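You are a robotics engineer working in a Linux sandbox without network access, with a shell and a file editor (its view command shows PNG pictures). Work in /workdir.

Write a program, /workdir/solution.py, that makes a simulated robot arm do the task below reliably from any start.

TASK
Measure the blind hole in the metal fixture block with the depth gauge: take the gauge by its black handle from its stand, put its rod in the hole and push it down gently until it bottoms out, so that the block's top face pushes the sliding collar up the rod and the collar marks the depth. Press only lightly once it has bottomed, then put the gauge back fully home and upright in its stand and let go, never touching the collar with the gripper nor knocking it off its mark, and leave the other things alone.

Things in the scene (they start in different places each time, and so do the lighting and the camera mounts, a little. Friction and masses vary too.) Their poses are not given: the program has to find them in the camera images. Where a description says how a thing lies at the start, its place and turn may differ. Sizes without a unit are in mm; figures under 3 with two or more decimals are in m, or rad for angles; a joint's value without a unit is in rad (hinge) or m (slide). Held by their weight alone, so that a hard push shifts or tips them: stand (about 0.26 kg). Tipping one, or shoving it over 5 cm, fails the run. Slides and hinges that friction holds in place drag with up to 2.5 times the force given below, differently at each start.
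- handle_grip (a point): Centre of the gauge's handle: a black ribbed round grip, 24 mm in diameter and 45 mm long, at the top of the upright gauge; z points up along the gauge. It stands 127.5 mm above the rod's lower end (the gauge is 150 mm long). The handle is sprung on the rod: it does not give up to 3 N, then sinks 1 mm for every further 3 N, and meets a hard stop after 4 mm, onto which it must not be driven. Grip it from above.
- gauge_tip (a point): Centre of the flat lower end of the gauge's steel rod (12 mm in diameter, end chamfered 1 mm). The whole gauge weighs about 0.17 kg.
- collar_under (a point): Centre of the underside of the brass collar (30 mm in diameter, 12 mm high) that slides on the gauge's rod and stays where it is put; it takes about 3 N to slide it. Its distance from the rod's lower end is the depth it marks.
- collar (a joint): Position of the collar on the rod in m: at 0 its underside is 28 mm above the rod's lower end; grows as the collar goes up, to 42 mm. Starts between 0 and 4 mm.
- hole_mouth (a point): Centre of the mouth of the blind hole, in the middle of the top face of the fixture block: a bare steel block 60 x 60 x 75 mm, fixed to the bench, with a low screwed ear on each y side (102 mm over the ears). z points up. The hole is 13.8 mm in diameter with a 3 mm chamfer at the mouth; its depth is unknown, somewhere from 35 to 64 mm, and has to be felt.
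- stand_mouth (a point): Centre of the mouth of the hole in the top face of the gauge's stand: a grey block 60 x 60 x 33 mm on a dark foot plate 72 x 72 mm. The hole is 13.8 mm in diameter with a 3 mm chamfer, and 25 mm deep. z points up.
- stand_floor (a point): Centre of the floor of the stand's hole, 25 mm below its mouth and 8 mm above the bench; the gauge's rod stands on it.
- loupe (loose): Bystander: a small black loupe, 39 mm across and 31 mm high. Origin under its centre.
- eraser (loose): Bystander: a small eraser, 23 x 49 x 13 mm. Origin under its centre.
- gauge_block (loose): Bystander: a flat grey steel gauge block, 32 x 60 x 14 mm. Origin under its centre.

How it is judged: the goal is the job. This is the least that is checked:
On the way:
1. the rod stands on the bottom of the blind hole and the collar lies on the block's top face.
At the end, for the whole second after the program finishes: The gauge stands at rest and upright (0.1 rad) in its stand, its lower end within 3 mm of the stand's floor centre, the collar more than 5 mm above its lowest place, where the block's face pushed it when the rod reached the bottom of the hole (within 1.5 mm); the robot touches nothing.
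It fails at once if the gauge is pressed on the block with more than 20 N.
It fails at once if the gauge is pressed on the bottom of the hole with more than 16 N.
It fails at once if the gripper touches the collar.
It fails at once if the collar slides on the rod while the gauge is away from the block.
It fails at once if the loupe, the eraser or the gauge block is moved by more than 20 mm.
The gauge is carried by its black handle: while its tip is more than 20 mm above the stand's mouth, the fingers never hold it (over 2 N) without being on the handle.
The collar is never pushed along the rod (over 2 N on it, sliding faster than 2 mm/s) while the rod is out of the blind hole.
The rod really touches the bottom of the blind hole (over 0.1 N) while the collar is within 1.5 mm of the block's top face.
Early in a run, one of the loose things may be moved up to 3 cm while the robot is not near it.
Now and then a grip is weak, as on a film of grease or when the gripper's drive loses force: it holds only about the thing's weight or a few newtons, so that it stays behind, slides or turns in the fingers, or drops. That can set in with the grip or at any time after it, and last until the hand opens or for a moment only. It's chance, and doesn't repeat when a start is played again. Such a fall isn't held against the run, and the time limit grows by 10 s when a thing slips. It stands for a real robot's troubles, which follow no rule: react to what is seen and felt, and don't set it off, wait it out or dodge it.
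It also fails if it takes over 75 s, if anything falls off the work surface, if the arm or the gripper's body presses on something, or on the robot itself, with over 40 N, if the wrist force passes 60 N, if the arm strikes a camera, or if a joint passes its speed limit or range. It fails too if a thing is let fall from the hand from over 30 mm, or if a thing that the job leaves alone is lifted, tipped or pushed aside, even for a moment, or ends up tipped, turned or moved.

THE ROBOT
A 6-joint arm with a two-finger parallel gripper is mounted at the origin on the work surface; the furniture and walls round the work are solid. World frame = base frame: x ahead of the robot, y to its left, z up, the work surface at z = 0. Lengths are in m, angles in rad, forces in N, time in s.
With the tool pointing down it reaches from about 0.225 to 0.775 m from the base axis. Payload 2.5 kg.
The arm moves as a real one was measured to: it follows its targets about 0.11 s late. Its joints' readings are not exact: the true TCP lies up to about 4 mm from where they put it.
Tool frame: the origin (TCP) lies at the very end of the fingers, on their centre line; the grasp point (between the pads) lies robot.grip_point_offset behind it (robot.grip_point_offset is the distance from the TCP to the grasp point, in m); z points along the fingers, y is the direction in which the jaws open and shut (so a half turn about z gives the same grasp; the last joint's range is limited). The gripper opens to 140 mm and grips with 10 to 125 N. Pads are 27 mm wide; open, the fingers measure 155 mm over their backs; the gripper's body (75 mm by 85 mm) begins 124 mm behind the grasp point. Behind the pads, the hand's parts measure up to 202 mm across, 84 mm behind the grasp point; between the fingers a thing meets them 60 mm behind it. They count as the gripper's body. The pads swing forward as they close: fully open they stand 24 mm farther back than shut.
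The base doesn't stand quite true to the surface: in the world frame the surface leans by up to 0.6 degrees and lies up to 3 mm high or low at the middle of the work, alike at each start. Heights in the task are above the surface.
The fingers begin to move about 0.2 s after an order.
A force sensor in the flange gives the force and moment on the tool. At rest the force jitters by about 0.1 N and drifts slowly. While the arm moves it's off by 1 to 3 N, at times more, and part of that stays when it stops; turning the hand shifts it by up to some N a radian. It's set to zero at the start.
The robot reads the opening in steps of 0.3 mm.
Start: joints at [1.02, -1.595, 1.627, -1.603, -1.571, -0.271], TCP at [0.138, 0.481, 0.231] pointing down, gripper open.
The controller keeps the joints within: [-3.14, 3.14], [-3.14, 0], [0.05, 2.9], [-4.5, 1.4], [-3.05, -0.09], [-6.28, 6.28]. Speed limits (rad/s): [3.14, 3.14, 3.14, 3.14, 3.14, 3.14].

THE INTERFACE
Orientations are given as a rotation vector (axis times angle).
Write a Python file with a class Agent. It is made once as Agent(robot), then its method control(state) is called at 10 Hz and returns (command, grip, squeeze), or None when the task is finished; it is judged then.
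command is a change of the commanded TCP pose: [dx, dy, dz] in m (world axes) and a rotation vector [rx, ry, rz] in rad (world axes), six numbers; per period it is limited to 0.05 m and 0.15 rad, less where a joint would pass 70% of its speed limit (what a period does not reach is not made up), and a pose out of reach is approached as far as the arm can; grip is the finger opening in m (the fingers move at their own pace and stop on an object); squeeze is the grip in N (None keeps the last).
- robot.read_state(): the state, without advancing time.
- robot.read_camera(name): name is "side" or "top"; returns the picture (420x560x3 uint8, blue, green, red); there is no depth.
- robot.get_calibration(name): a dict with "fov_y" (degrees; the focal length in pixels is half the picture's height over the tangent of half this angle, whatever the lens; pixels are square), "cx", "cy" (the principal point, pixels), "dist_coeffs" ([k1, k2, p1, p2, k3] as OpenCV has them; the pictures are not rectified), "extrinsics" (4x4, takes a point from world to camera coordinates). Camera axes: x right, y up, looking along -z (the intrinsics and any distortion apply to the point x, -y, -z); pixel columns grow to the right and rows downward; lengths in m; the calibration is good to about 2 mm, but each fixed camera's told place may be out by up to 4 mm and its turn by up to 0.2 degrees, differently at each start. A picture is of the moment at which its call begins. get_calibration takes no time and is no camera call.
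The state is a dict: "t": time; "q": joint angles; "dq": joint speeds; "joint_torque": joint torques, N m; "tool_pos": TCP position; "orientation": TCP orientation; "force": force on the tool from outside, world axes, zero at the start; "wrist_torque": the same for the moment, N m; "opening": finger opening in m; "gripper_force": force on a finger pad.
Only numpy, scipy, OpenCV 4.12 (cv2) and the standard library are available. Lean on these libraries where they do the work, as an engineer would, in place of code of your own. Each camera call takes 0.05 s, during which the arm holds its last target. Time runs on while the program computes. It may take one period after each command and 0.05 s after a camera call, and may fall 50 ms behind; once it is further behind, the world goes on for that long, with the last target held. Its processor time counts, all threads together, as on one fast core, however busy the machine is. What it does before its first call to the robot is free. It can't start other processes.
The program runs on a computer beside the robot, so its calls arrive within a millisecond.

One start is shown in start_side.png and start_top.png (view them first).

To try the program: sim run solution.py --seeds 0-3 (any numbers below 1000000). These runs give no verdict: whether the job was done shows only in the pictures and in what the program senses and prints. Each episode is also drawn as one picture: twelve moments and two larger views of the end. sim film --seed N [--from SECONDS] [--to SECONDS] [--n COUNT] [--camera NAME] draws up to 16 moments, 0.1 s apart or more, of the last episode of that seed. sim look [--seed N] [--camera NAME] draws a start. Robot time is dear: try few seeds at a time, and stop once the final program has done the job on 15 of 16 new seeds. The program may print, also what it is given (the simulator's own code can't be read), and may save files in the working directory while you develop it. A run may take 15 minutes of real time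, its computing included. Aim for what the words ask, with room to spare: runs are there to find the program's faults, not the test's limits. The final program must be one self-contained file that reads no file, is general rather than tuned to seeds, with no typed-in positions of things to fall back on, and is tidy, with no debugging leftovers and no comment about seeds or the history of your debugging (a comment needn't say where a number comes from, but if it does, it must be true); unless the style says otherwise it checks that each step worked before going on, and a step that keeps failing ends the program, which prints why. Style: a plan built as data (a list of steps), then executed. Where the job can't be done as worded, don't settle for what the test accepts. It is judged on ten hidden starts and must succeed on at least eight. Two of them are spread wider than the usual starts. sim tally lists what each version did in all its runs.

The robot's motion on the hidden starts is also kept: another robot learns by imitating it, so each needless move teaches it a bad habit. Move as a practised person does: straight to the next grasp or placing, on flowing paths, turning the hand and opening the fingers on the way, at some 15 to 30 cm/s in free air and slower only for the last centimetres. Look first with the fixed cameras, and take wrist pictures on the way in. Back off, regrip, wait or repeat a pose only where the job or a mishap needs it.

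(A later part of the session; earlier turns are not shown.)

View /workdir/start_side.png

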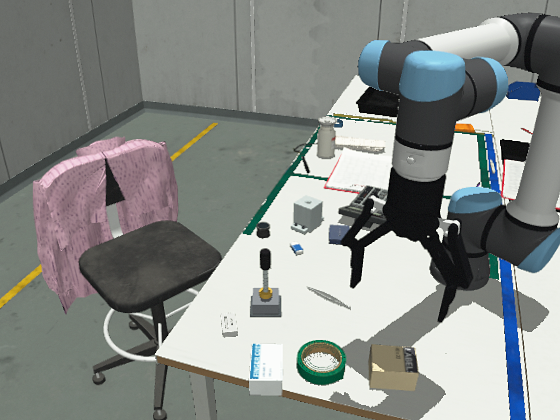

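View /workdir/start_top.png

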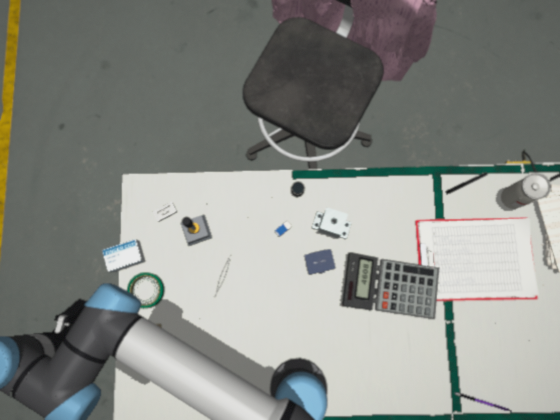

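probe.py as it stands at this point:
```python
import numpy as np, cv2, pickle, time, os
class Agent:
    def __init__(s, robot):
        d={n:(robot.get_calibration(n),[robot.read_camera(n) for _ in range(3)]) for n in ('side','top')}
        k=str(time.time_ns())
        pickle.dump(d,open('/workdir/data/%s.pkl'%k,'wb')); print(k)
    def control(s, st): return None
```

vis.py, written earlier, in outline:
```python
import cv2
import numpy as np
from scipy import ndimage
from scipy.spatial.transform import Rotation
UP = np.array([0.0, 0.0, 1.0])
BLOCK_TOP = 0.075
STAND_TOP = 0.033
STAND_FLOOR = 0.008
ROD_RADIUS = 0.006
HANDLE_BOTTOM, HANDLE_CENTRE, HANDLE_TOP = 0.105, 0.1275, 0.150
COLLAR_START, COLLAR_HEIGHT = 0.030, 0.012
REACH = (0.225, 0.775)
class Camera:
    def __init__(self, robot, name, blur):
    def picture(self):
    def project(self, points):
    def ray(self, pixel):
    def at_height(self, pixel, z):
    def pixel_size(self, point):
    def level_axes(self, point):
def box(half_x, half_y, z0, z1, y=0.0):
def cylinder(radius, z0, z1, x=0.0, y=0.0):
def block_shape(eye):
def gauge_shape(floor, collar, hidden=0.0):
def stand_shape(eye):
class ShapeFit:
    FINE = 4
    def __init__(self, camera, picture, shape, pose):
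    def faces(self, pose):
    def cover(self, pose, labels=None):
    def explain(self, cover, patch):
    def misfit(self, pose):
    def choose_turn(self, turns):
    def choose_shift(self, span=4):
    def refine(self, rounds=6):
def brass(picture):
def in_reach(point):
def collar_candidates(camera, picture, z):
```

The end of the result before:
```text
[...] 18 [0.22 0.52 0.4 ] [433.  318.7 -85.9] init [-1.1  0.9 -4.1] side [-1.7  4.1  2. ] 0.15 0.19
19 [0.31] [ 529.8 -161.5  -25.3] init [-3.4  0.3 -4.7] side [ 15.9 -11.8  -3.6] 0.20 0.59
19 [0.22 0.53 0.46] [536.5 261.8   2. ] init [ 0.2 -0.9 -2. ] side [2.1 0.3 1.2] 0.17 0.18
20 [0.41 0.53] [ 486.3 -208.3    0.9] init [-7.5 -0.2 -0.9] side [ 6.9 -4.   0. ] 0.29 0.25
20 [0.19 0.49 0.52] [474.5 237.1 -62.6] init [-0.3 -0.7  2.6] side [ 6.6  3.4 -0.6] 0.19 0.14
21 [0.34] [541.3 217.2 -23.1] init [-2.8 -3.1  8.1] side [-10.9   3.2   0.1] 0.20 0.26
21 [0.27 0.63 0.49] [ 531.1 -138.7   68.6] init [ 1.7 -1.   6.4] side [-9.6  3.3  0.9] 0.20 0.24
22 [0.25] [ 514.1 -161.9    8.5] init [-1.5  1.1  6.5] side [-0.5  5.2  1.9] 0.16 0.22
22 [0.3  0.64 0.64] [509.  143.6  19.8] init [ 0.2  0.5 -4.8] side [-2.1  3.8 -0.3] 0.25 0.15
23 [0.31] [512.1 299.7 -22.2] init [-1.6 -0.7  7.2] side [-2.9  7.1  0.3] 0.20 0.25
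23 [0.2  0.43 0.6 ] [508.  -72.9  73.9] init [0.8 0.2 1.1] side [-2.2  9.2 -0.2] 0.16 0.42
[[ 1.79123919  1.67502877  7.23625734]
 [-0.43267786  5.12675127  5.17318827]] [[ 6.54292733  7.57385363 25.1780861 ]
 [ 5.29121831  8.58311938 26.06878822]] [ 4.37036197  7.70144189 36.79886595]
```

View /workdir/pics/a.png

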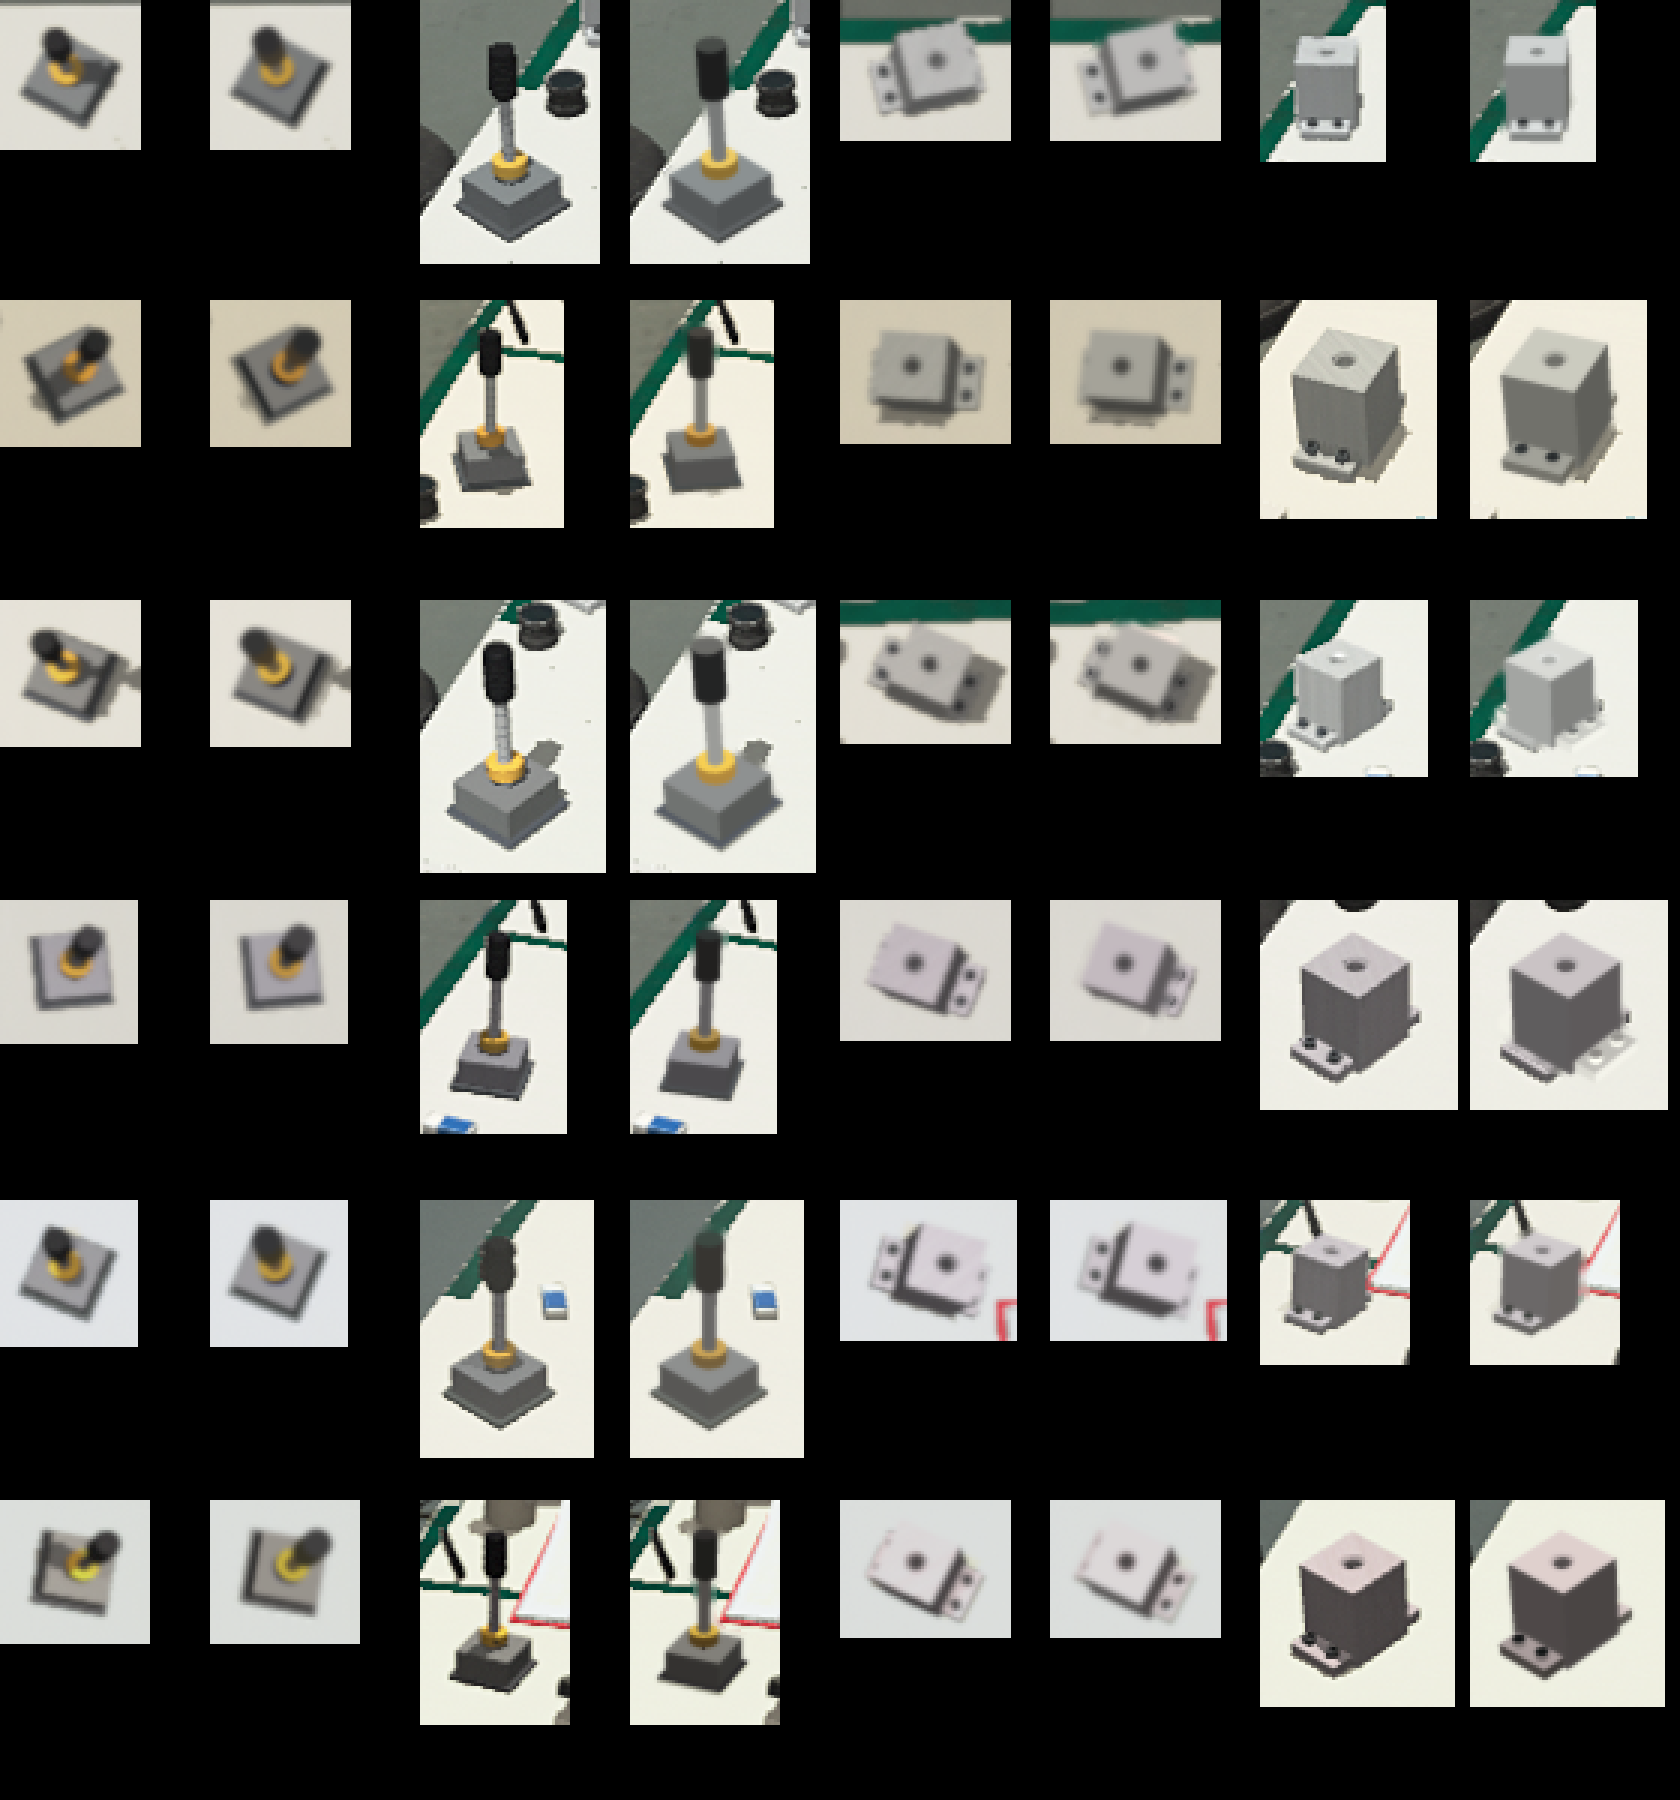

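```bash
cd /workdir; cat vis.py > probe.py; cat >> probe.py <<'E'
import pickle,time
class Agent:
    def __init__(s, robot):
        s.r=robot; s.st=robot.read_state(); s.g=s.run(); s.log=[]; s.pics=[]
        s.p=s.st['tool_pos'].copy(); s.R=Rotation.from_rotvec(s.st['orientation']); s.grip=.14; s.sq=40
    def move(s,p,R,T,shots=False):
        p0,R0=s.p.copy(),s.R; n=int(T*10); rv=(R*R0.inv()).as_rotvec()
        for k in range(1,n+1):
            a=k/n; a=a*a*(3-2*a)
            yield p0+(p-p0)*a, Rotation.from_rotvec(rv*a)*R0
    def wait(s,n):
        for _ in range(n): yield s.p,s.R
    def snap(s):
        s.pics.append((s.r.read_state(),s.r.read_camera('side'),s.r.read_camera('top')))
    def run(s):
        top,side=Camera(s.r,'top',0.9),Camera(s.r,'side',0.5)
        s.snap()
        pt,ps=top.picture(),side.picture()
        c=collar_candidates(top,pt,.048)[0]
        f=ShapeFit(top,pt,stand_shape,[*c[:2],0]).choose_turn(np.radians(np.arange(-45,45,15))).refine()
        g=ShapeFit(side,ps,stand_shape,f.pose).choose_shift().refine()
        p=np.array([(f.pose[0]+g.pose[0])/2,f.pose[1],0]); s.stand=(f.pose,g.pose)
        ac,al=side.level_axes(p)
        z=-UP; y=ac if ac[0]>0 else -ac
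        R=Rotation.from_matrix(np.c_[np.cross(y,z),y,z]); s.grip=.07
        yield from s.move(p+UP*.19,R,2.6); yield from s.wait(5); s.snap()
        yield from s.move(p+UP*.16,R,.5); yield from s.wait(5); s.snap()
        yield from s.move(p+UP*.118,R,.6); yield from s.wait(5); s.snap()
        s.grip=0
        yield from s.wait(15); s.snap()
        yield from s.move(p+UP*.21,R,1); yield from s.wait(5); s.snap()
        for _ in range(3):
            s.r.read_camera('side'); yield from s.wait(1)
        yield from s.move(p+UP*.128,R,1); yield from s.wait(3)
        for _ in range(40):
            yield s.p-UP*.0004,s.R
            if s.st['force'][2]>8: break
        yield from s.wait(6); s.grip=.07
        yield from s.wait(10); s.snap()
        pickle.dump((s.log,s.pics,s.stand,{n:s.r.get_calibration(n) for n in('top','side')}),open('/workdir/data/p%d.pkl'%(p[0]*1e4),'wb'))
    def control(s, st):
        s.st=st; s.log.append((st,s.p.copy()))
        try: p,R=next(s.g)
        except StopIteration: return None
        c=np.r_[p-s.p,(R*s.R.inv()).as_rotvec()]; s.p,s.R=np.array(p),R
        return c,s.grip,s.sq
E
sim run probe.py --seeds 0-1; python - <<'E'
import pickle,glob,cv2,numpy as np
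np.set_printoptions(precision=2,suppress=True,linewidth=200)
from vis import *
rows=[]
for j,f in enumerate(sorted(glob.glob('data/p*.pkl'))):
    log,pics,stand,cal=pickle.load(open(f,'rb'))
    class R:
        def get_calibration(s,n): return cal[n]
    cam=Camera(R(),'side',.5)
    if j==0:
      for st,p in log: print('%.2f'%st['t'],p*1e3,(st['tool_pos']-p)*1e3,st['force'],st['wrist_torque'],'%.1f %.1f'%(st['opening']*1e3,st['gripper_force']))
    u,v=cam.project([*stand[0][:2],.13]).astype(int)
    rows.append(np.hstack([cv2.resize(p[1][v-80:v+65,u-40:u+40],None,fx=4,fy=4,interpolation=cv2.INTER_NEAREST) for p in pics[1:]]))
    cv2.imwrite(f'pics/b{j}.png',np.hstack([pics[3][1],pics[3][2]]))
cv2.imwrite('pics/a.png',np.vstack(rows))
E
```

View /workdir/pics/a.png

View /workdir/pics/b0.png

```text
seed 0: ran (16.85 s)
  peaks (forces smoothed over 0.04 s; joint_speed as a share of its limit): {'wrist_N': 9.24, 'joint_speed': 0.31}
seed 1: ran (17.02 s, 0.17 s of it while the program computed)
  peaks (forces smoothed over 0.04 s; joint_speed as a share of its limit): {'wrist_N': 9.37, 'joint_speed': 0.47}
seed 0 drawn, picture: /workdir/pics/film_27_0.png
seed 1 drawn, picture: /workdir/pics/film_27_1.png
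2 run
0.00 [138.08 480.57 231.2 ] [0. 0. 0.] [0. 0. 0.] [0.01 0.01 0.  ] 140.0 0.0
0.39 [139.55 477.9  231.02] [-1.16  2.12  0.13] [-0.4   0.23 -0.09] [0.03 0.03 0.01] 140.0 0.0
0.49 [143.81 470.18 230.51] [-3.67  6.62  0.36] [-0.29  1.19  0.31] [0.08 0.03 0.  ] 140.0 0.0
0.59 [150.63 457.82 229.68] [-6.21 11.34  0.72] [-0.28  1.22 -0.46] [0.09 0.04 0.  ] 117.6 0.0
0.69 [159.78 441.26 228.57] [-8.53 15.7   1.04] [-0.43  1.28 -1.37] [0.08 0.04 0.01] 92.5 0.0
0.79 [171.01 420.9  227.21] [-10.59  19.64   1.36] [-0.37  1.51  0.05] [0.07 0.03 0.01] 70.5 0.0
0.89 [184.11 397.18 225.63] [-12.4   23.15   1.66] [0.08 0.94 0.06] [0.07 0.02 0.  ] 69.8 0.0
0.99 [198.83 370.51 223.85] [-13.95  26.25   1.92] [0.43 1.02 0.17] [0.05 0.02 0.01] 69.8 0.0
1.09 [214.95 341.31 221.9 ] [-15.27  28.92   2.13] [-1.02  1.72  0.3 ] [ 0.05  0.02 -0.  ] 69.8 0.0
1.19 [232.23 310.   219.81] [-16.36  31.19   2.3 ] [-0.44  1.17 -0.61] [0.04 0.01 0.01] 69.8 0.0
1.29 [250.44 277.01 217.6 ] [-17.25  33.05   2.42] [0.14 1.2  1.89] [0.05 0.01 0.01] 69.8 0.0
1.39 [269.35 242.76 215.32] [-17.93  34.52   2.49] [1.69 1.67 0.01] [0.04 0.01 0.01] 69.8 0.0
1.49 [288.72 207.66 212.97] [-18.4   35.6    2.51] [0.37 1.79 0.62] [ 0.04 -0.    0.  ] 69.8 0.0
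1.59 [308.33 172.15 210.6 ] [-18.66  36.27   2.52] [-0.35  3.38 -1.34] [ 0.02 -0.   -0.02] 69.8 0.0
1.69 [327.93 136.63 208.23] [-18.75  36.5    2.52] [ 0.42  1.08 -0.07] [ 0.03 -0.01 -0.01] 69.8 0.0
1.79 [347.3  101.54 205.88] [-18.63  36.27   2.47] [-1.19  3.    0.64] [ 0.03 -0.01  0.02] 69.8 0.0
1.89 [366.21  67.28 203.6 ] [-18.3   35.57   2.46] [0.52 1.21 1.46] [ 0.01 -0.01 -0.01] 69.8 0.0
1.99 [384.42  34.29 201.39] [-17.77  34.38   2.41] [0.61 1.87 0.18] [ 0.02 -0.02 -0.01] 69.8 0.0
2.09 [401.7    2.99 199.3 ] [-17.01  32.72   2.33] [ 1.95  1.83 -0.69] [-0.01 -0.01 -0.02] 69.8 0.0
2.19 [417.82 -26.21 197.35] [-16.03  30.61   2.21] [ 2.77  3.37 -0.95] [-0.01 -0.03 -0.02] 69.8 0.0
2.29 [432.54 -52.88 195.57] [-14.8   28.05   2.04] [2.72 2.63 0.9 ] [-0.02 -0.02 -0.01] 69.8 0.0
2.39 [445.64 -76.61 193.98] [-13.33  25.07   1.82] [2.21 2.33 0.99] [-0.02 -0.03 -0.03] 69.8 0.0
2.49 [456.88 -96.96 192.63] [-11.6   21.67   1.55] [ 1.6   2.66 -0.17] [-0.03 -0.03 -0.02] 69.8 0.0
2.59 [ 466.02 -113.53  191.52] [-9.63 17.85  1.25] [ 1.54  3.01 -0.38] [-0.04 -0.04 -0.01] 69.8 0.0
2.69 [ 472.84 -125.88  190.69] [-7.41 13.61  0.9 ] [1.54 1.38 0.52] [-0.04 -0.04 -0.03] 69.8 0.0
2.79 [ 477.1  -133.6   190.18] [-4.94  8.97  0.53] [1.19 2.16 0.51] [-0.05 -0.04 -0.01] 69.8 0.0
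2.89 [ 478.57 -136.27  190.  ] [-2.21  3.91  0.16] [0.91 1.67 0.32] [-0.06 -0.04 -0.01] 69.8 0.0
2.99 [ 478.57 -136.27  190.  ] [-0.45  0.7  -0.02] [ 0.75  1.59 -0.07] [-0.03 -0.03 -0.02] 69.8 0.0
3.09 [ 478.57 -136.27  190.  ] [-0.08  0.08 -0.05] [0.92 2.56 0.25] [ 0.02 -0.01 -0.  ] 69.8 0.0
3.19 [ 478.57 -136.27  190.  ] [-0.02  0.   -0.02] [1.1  2.28 0.07] [ 0.03 -0.   -0.02] 69.8 0.0
3.29 [ 478.57 -136.27  190.  ] [-0. -0. -0.] [1.38 2.73 0.08] [ 0.04 -0.   -0.01] 69.8 0.0
3.39 [ 478.57 -136.27  190.  ] [-0.  0. -0.] [0.95 2.41 0.21] [ 0.03  0.   -0.02] 69.8 0.0
3.59 [ 478.57 -136.27  186.88] [ 0.07 -0.04  2.54] [1.23 2.57 0.06] [ 0.03 -0.01 -0.02] 69.8 0.0
3.69 [ 478.57 -136.27  179.44] [ 0.11 -0.07  6.58] [ 0.84  1.73 -0.05] [ 0.02 -0.   -0.02] 69.8 0.0
3.79 [ 478.57 -136.27  170.56] [ 0.12 -0.07  8.61] [1.67 2.64 0.16] [ 0.03 -0.01 -0.03] 69.8 0.0
3.89 [ 478.57 -136.27  163.12] [ 0.03 -0.02  7.78] [1.   1.75 0.67] [ 0.05 -0.   -0.02] 69.8 0.0
3.99 [ 478.57 -136.27  160.  ] [-0.08  0.04  4.04] [ 0.33  1.94 -0.33] [ 0.03  0.   -0.01] 69.8 0.0
4.09 [ 478.57 -136.27  160.  ] [-0.09  0.05  0.74] [ 1.17  2.7  -1.03] [ 0.02 -0.   -0.02] 69.8 0.0
4.19 [ 478.57 -136.27  160.  ] [-0.04  0.02  0.07] [ 1.14  2.15 -0.24] [ 0.02 -0.   -0.02] 69.8 0.0
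4.29 [ 478.57 -136.27  160.  ] [-0.01  0.01  0.  ] [ 1.2   2.38 -0.39] [ 0.02 -0.   -0.02] 69.8 0.0
4.39 [ 478.57 -136.27  160.  ] [-0.  0.  0.] [ 1.07  2.23 -0.35] [ 0.02 -0.01 -0.03] 69.8 0.0
4.49 [ 478.57 -136.27  160.  ] [-0.  0. -0.] [ 1.19  2.47 -0.42] [ 0.03 -0.   -0.01] 69.8 0.0
4.69 [ 478.57 -136.27  156.89] [ 0.07 -0.04  2.53] [ 1.29  1.93 -0.11] [ 0.03 -0.   -0.03] 69.8 0.0
4.79 [ 478.57 -136.27  149.11] [ 0.13 -0.08  6.86] [1.25 2.19 1.28] [ 0.03 -0.01 -0.03] 69.8 0.0
4.89 [ 478.57 -136.27  139.  ] [ 0.15 -0.09  9.68] [1.52 1.73 0.79] [ 0.04 -0.   -0.03] 69.8 0.0
4.99 [ 478.57 -136.27  128.89] [ 0.09 -0.06 10.18] [0.98 1.13 0.92] [ 0.03 -0.01 -0.03] 69.8 0.0
5.09 [ 478.57 -136.27  121.11] [ 0.   -0.    8.33] [0.98 2.18 0.64] [ 0.03  0.01 -0.02] 69.8 0.0
5.19 [ 478.57 -136.27  118.  ] [-0.11  0.06  4.12] [1.35 1.93 0.77] [ 0.04 -0.01 -0.02] 69.8 0.0
5.29 [ 478.57 -136.27  118.  ] [-0.1   0.06  0.74] [ 0.98  2.13 -0.07] [ 0.03  0.01 -0.03] 69.8 0.0
5.39 [ 478.57 -136.27  118.  ] [-0.05  0.02  0.06] [1.23 2.34 0.36] [ 0.04 -0.   -0.02] 69.8 0.0
5.49 [ 478.57 -136.27  118.  ] [-0.01  0.01  0.  ] [1.6  2.15 0.41] [ 0.03 -0.   -0.02] 69.8 0.0
5.59 [ 478.57 -136.27  118.  ] [-0.01  0.   -0.  ] [1.42 2.26 0.59] [ 0.04  0.   -0.03] 69.8 0.0
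5.69 [ 478.57 -136.27  118.  ] [-0.  0. -0.] [1.26 1.98 0.78] [ 0.04 -0.01 -0.02] 69.8 0.0
5.89 [ 478.57 -136.27  118.  ] [-0.  0. -0.] [1.09 2.27 0.56] [ 0.04 -0.01 -0.02] 69.8 0.0
5.99 [ 478.57 -136.27  118.  ] [ 0. -0. -0.] [0.86 2.24 0.61] [ 0.04 -0.   -0.02] 69.8 0.0
6.09 [ 478.57 -136.27  118.  ] [ 0. -0. -0.] [1.27 2.3  0.42] [ 0.05 -0.   -0.02] 47.8 0.0
6.19 [ 478.57 -136.27  118.  ] [0.03 0.   0.01] [-2.62  0.69  2.69] [-0.31  0.71 -0.03] 23.1 16.1
6.29 [ 478.57 -136.27  118.  ] [ 0.13 -0.07  0.19] [0.81 2.73 3.14] [ 0.09  0.09 -0.02] 22.0 40.4
6.39 [ 478.57 -136.27  118.  ] [ 0.12 -0.07  0.19] [0.65 2.5  3.31] [ 0.09  0.08 -0.02] 22.0 40.4
6.49 [ 478.57 -136.27  118.  ] [ 0.12 -0.07  0.19] [0.53 2.52 2.95] [ 0.09  0.08 -0.02] 22.0 40.4
6.59 [ 478.57 -136.27  118.  ] [ 0.12 -0.07  0.19] [0.84 2.52 3.02] [ 0.1   0.09 -0.02] 22.0 40.4
6.69 [ 478.57 -136.27  118.  ] [ 0.12 -0.07  0.19] [0.78 2.71 3.45] [ 0.08  0.1  -0.02] 22.0 40.4
6.79 [ 478.57 -136.27  118.  ] [ 0.12 -0.07  0.19] [1.13 2.51 3.15] [ 0.09  0.08 -0.01] 22.0 40.4
6.89 [ 478.57 -136.27  118.  ] [ 0.12 -0.07  0.19] [0.53 2.37 3.28] [ 0.08  0.09 -0.02] 22.0 40.4
6.99 [ 478.57 -136.27  118.  ] [ 0.12 -0.07  0.19] [0.71 2.68 2.97] [ 0.09  0.09 -0.02] 22.0 40.4
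7.09 [ 478.57 -136.27  118.  ] [ 0.12 -0.07  0.19] [0.81 2.51 3.18] [ 0.09  0.09 -0.02] 22.0 40.4
7.19 [ 478.57 -136.27  118.  ] [ 0.12 -0.07  0.2 ] [0.29 2.55 3.35] [ 0.09  0.08 -0.01] 22.0 40.4
7.29 [ 478.57 -136.27  118.  ] [ 0.12 -0.07  0.19] [0.83 2.4  3.28] [ 0.08  0.08 -0.02] 22.0 40.4
7.49 [ 478.57 -136.27  120.58] [-0.08  0.05 -2.07] [ 0.85  2.35 -1.76] [ 0.05  0.02 -0.01] 22.0 40.1
7.59 [ 478.57 -136.27  127.57] [-0.25  0.15 -6.32] [ 1.11  2.02 -2.73] [ 0.05  0.01 -0.02] 22.0 40.0
7.69 [ 478.57 -136.27  137.87] [-0.22  0.13 -9.87] [ 1.33  1.46 -2.82] [ 0.04  0.01 -0.02] 22.0 40.0
7.79 [ 478.57 -136.27  150.38] [ -0.15   0.09 -12.35] [ 0.91  1.25 -1.73] [ 0.03 -0.01 -0.02] 22.0 40.1
7.89 [ 478.57 -136.27  164.  ] [ -0.07   0.05 -13.71] [ 1.59  1.79 -2.82] [ 0.03 -0.01 -0.03] 22.0 40.1
7.99 [ 478.57 -136.27  177.62] [ -0.02   0.02 -13.95] [ 1.53  2.21 -0.66] [ 0.04  0.   -0.03] 22.0 40.0
8.09 [ 478.57 -136.27  190.13] [  0.02  -0.01 -13.06] [ 1.14  2.13 -1.72] [ 0.04  0.   -0.02] 22.0 40.0
8.19 [ 478.57 -136.27  200.43] [  0.04  -0.02 -11.07] [ 1.41  2.98 -2.48] [ 0.03 -0.   -0.02] 22.0 40.0
8.29 [ 478.57 -136.27  207.42] [ 0.05 -0.03 -7.95] [ 0.45  1.82 -0.61] [ 0.05 -0.01 -0.01] 22.0 40.0
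8.39 [ 478.57 -136.27  210.  ] [ 0.06 -0.03 -3.72] [ 1.24  1.75 -1.25] [ 0.03 -0.02 -0.02] 22.0 40.0
8.49 [ 478.57 -136.27  210.  ] [ 0.02 -0.01 -0.77] [ 1.58  2.18 -1.9 ] [ 0.04  0.   -0.02] 22.0 40.0
8.59 [ 478.57 -136.27  210.  ] [-0.06  0.04 -0.23] [ 1.21  2.04 -2.06] [ 0.03  0.   -0.02] 22.0 40.0
8.69 [ 478.57 -136.27  210.  ] [-0.09  0.06 -0.18] [ 0.97  1.9  -2.08] [ 0.03  0.01 -0.01] 22.0 40.0
8.79 [ 478.57 -136.27  210.  ] [-0.09  0.06 -0.17] [ 1.05  2.28 -1.98] [ 0.04 -0.   -0.03] 22.0 40.0
8.89 [ 478.57 -136.27  210.  ] [-0.09  0.06 -0.16] [ 1.26  1.71 -1.97] [ 0.04  0.01 -0.02] 22.0 40.0
9.14 [ 478.57 -136.27  210.  ] [-0.09  0.06 -0.17] [ 1.25  2.22 -2.  ] [ 0.04  0.   -0.02] 22.0 40.0
9.29 [ 478.57 -136.27  210.  ] [-0.09  0.06 -0.17] [ 0.71  2.45 -1.98] [ 0.04 -0.01 -0.02] 22.0 40.0
9.44 [ 478.57 -136.27  210.  ] [-0.09  0.06 -0.17] [ 0.78  2.02 -2.11] [ 0.04  0.01 -0.02] 22.0 40.0
9.54 [ 478.57 -136.27  207.7 ] [-0.05  0.03  1.7 ] [ 1.08  2.44 -1.61] [ 0.03  0.   -0.01] 22.0 40.0
9.64 [ 478.57 -136.27  201.47] [-0.01  0.01  5.27] [ 1.19  1.74 -1.09] [ 0.04 -0.02 -0.02] 22.0 40.0
9.74 [ 478.57 -136.27  192.29] [ 0.04 -0.02  8.47] [ 1.61  1.84 -0.03] [ 0.06 -0.01 -0.01] 22.0 40.0
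9.84 [ 478.57 -136.27  181.14] [ 0.04 -0.02 10.67] [ 1.41  1.53 -0.73] [ 0.04 -0.01 -0.03] 22.0 40.0
9.94 [ 478.57 -136.27  169.  ] [ 0.02 -0.01 11.87] [ 1.11  1.65 -2.1 ] [ 0.03 -0.01 -0.02] 22.0 40.0
10.04 [ 478.57 -136.27  156.86] [-0.01  0.01 12.08] [ 2.57  1.37 -0.91] [ 0.05 -0.01 -0.02] 22.0 40.0
10.14 [ 478.57 -136.27  145.71] [-0.04  0.03 11.31] [ 2.46  1.06 -0.86] [ 0.05 -0.   -0.03] 22.0 40.0
10.24 [ 478.57 -136.27  136.53] [-0.1   0.07  9.53] [ 1.37  1.8  -1.28] [ 0.04  0.   -0.01] 22.0 40.0
10.34 [ 478.57 -136.27  130.3 ] [-0.16  0.1   6.76] [ 2.12  1.35 -1.84] [ 0.05  0.01 -0.02] 22.0 40.0
10.44 [ 478.57 -136.27  128.  ] [-0.23  0.14  2.99] [ 1.67  1.98 -1.09] [ 0.05  0.01 -0.04] 22.0 40.0
10.54 [ 478.57 -136.27  128.  ] [-0.21  0.12  0.38] [ 1.36  2.29 -2.12] [ 0.05  0.01 -0.02] 22.0 40.0
10.64 [ 478.57 -136.27  128.  ] [-0.15  0.09 -0.12] [ 1.75  2.08 -1.75] [ 0.05 -0.01 -0.03] 22.0 40.0
10.74 [ 478.57 -136.27  128.  ] [-0.12  0.08 -0.16] [ 2.    2.29 -1.57] [ 0.04 -0.   -0.02] 22.0 40.0
10.84 [ 478.57 -136.27  127.6 ] [-0.1   0.07  0.16] [ 1.72  2.26 -1.67] [ 0.06  0.   -0.02] 22.0 40.0
10.94 [ 478.57 -136.27  127.2 ] [-0.11  0.07  0.23] [ 1.79  2.44 -1.47] [ 0.04 -0.   -0.03] 22.0 40.0
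11.04 [ 478.57 -136.27  126.8 ] [-0.11  0.07  0.24] [ 1.69  2.12 -1.88] [ 0.04 -0.   -0.04] 22.0 40.0
11.14 [ 478.57 -136.27  126.4 ] [-0.12  0.07  0.24] [ 2.02  2.41 -2.11] [ 0.03 -0.01 -0.03] 22.0 40.0
11.24 [ 478.57 -136.27  126.  ] [-0.11  0.07  0.24] [ 1.59  2.3  -2.17] [ 0.04 -0.01 -0.03] 22.0 40.0
11.34 [ 478.57 -136.27  125.6 ] [-0.11  0.07  0.24] [ 1.54  2.05 -2.04] [ 0.05  0.   -0.03] 22.0 40.0
11.44 [ 478.57 -136.27  125.2 ] [-0.11  0.07  0.24] [ 1.89  1.47 -1.84] [ 0.04 -0.01 -0.03] 22.0 40.0
11.54 [ 478.57 -136.27  124.8 ] [-0.11  0.07  0.25] [ 1.67  1.9  -1.7 ] [ 0.04 -0.01 -0.03] 22.0 40.0
11.64 [ 478.57 -136.27  124.4 ] [-0.12  0.07  0.24] [ 2.04  1.69 -1.83] [ 0.04 -0.01 -0.03] 22.0 40.0
11.74 [ 478.57 -136.27  124.  ] [-0.12  0.08  0.24] [ 2.13  1.67 -1.85] [ 0.03 -0.01 -0.02] 22.0 40.0
11.84 [ 478.57 -136.27  123.6 ] [-0.12  0.08  0.24] [ 1.51  1.09 -1.62] [ 0.03  0.   -0.03] 22.0 40.0
11.94 [ 478.57 -136.27  123.2 ] [-0.12  0.08  0.24] [ 1.68  1.28 -1.89] [ 0.04 -0.01 -0.02] 22.0 40.0
12.04 [ 478.57 -136.27  122.8 ] [-0.11  0.07  0.24] [ 2.19  1.17 -1.82] [ 0.03  0.   -0.03] 22.0 40.0
12.14 [ 478.57 -136.27  122.4 ] [-0.11  0.08  0.24] [ 1.52  1.44 -1.97] [ 0.02  0.   -0.03] 22.0 40.0
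12.24 [ 478.57 -136.27  122.  ] [-0.11  0.07  0.24] [ 1.64  1.47 -1.41] [ 0.04  0.   -0.03] 22.0 40.0
12.34 [ 478.57 -136.27  121.6 ] [-0.11  0.08  0.24] [ 1.72  1.2  -1.77] [ 0.05  0.01 -0.03] 22.0 40.0
12.44 [ 478.57 -136.27  121.2 ] [-0.11  0.07  0.24] [ 1.62  1.24 -1.12] [ 0.04  0.01 -0.02] 22.0 40.0
12.54 [ 478.57 -136.27  120.8 ] [-0.12  0.08  0.24] [ 1.21  1.61 -1.23] [ 0.04 -0.   -0.02] 22.0 40.0
12.64 [ 478.57 -136.27  120.4 ] [-0.12  0.08  0.24] [ 1.11  1.87 -0.93] [ 0.05  0.   -0.03] 22.0 40.0
12.74 [ 478.57 -136.27  120.  ] [-0.11  0.07  0.24] [ 1.    1.66 -0.61] [ 0.05  0.01 -0.03] 22.0 40.0
12.84 [ 478.57 -136.27  119.6 ] [-0.12  0.08  0.24] [ 1.39  2.1  -1.21] [ 0.05  0.   -0.02] 22.0 40.0
12.94 [ 478.57 -136.27  119.2 ] [-0.11  0.07  0.25] [ 1.41  2.   -1.13] [ 0.05  0.01 -0.02] 22.0 40.0
13.04 [ 478.57 -136.27  118.8 ] [-0.12  0.08  0.24] [ 1.24  1.82 -0.96] [ 0.05 -0.   -0.02] 22.0 40.0
13.14 [ 478.57 -136.27  118.4 ] [-0.11  0.07  0.24] [ 1.29  1.86 -0.81] [ 0.05  0.   -0.02] 22.0 40.0
13.24 [ 478.57 -136.27  118.  ] [-0.09  0.06  0.27] [1.12 1.66 1.5 ] [ 0.05  0.07 -0.02] 22.0 40.2
13.34 [ 478.57 -136.27  117.6 ] [ 0.05 -0.06  0.53] [0.79 2.42 3.74] [ 0.11  0.28 -0.03] 22.0 40.5
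13.44 [ 478.57 -136.27  117.2 ] [ 0.08 -0.08  0.61] [0.42 1.97 4.43] [ 0.12  0.33 -0.03] 22.0 40.5
13.54 [ 478.57 -136.27  116.8 ] [ 0.11 -0.11  0.67] [0.64 2.42 5.59] [ 0.15  0.39 -0.03] 22.0 40.6
13.64 [ 478.57 -136.27  116.4 ] [ 0.15 -0.13  0.74] [0.51 2.31 6.09] [ 0.15  0.44 -0.03] 22.0 40.7
13.74 [ 478.57 -136.27  116.  ] [ 0.19 -0.16  0.81] [0.61 2.33 7.34] [ 0.17  0.48 -0.03] 22.0 40.8
13.84 [ 478.57 -136.27  115.6 ] [ 0.22 -0.19  0.87] [0.31 2.6  7.33] [ 0.17  0.55 -0.04] 22.0 40.9
13.94 [ 478.57 -136.27  115.2 ] [ 0.25 -0.21  0.94] [0.08 2.76 8.29] [ 0.17  0.6  -0.03] 22.0 41.0
14.04 [ 478.57 -136.27  115.2 ] [ 0.28 -0.24  0.68] [0.08 2.75 9.55] [ 0.19  0.64 -0.04] 22.0 41.0
14.14 [ 478.57 -136.27  115.2 ] [ 0.3  -0.25  0.64] [-0.43  2.82  9.58] [ 0.19  0.67 -0.04] 22.0 41.0
14.24 [ 478.57 -136.27  115.2 ] [ 0.3  -0.25  0.63] [-0.15  3.19  9.51] [ 0.2   0.66 -0.03] 22.0 41.0
14.34 [ 478.57 -136.27  115.2 ] [ 0.3  -0.25  0.63] [-0.22  3.12  9.59] [ 0.2   0.66 -0.03] 22.0 41.0
14.44 [ 478.57 -136.27  115.2 ] [ 0.3  -0.25  0.63] [-0.33  2.85  9.15] [ 0.21  0.67 -0.03] 22.0 41.0
14.54 [ 478.57 -136.27  115.2 ] [ 0.3  -0.25  0.64] [-0.03  3.01  9.77] [ 0.21  0.66 -0.04] 22.0 41.0
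14.64 [ 478.57 -136.27  115.2 ] [ 0.3  -0.25  0.63] [-0.28  3.05  9.64] [ 0.2   0.66 -0.04] 22.0 41.0
14.74 [ 478.57 -136.27  115.2 ] [ 0.3  -0.26  0.63] [-0.38  2.73  9.81] [ 0.2   0.67 -0.04] 22.0 41.0
14.84 [ 478.57 -136.27  115.2 ] [ 0.02 -0.01  0.1 ] [1.5  2.46 0.55] [ 0.05  0.01 -0.03] 44.4 0.0
14.94 [ 478.57 -136.27  115.2 ] [0.   0.   0.01] [1.18 2.6  0.35] [ 0.03 -0.01 -0.02] 68.5 0.0
15.04 [ 478.57 -136.27  115.2 ] [-0.  0.  0.] [1.54 2.49 0.34] [ 0.04 -0.   -0.02] 69.8 0.0
15.14 [ 478.57 -136.27  115.2 ] [ 0.    0.   -0.01] [1.42 2.46 0.27] [ 0.04 -0.   -0.02] 69.8 0.0
15.24 [ 478.57 -136.27  115.2 ] [0. 0. 0.] [1.54 2.69 0.32] [ 0.03  0.01 -0.02] 69.8 0.0
15.34 [ 478.57 -136.27  115.2 ] [-0.  0.  0.] [1.57 2.5  0.01] [ 0.03  0.01 -0.01] 69.8 0.0
15.44 [ 478.57 -136.27  115.2 ] [-0. -0.  0.] [1.52 2.36 0.61] [ 0.04 -0.   -0.02] 69.8 0.0
15.54 [ 478.57 -136.27  115.2 ] [-0.  0.  0.] [1.43 2.37 0.25] [ 0.03 -0.   -0.01] 69.8 0.0
```

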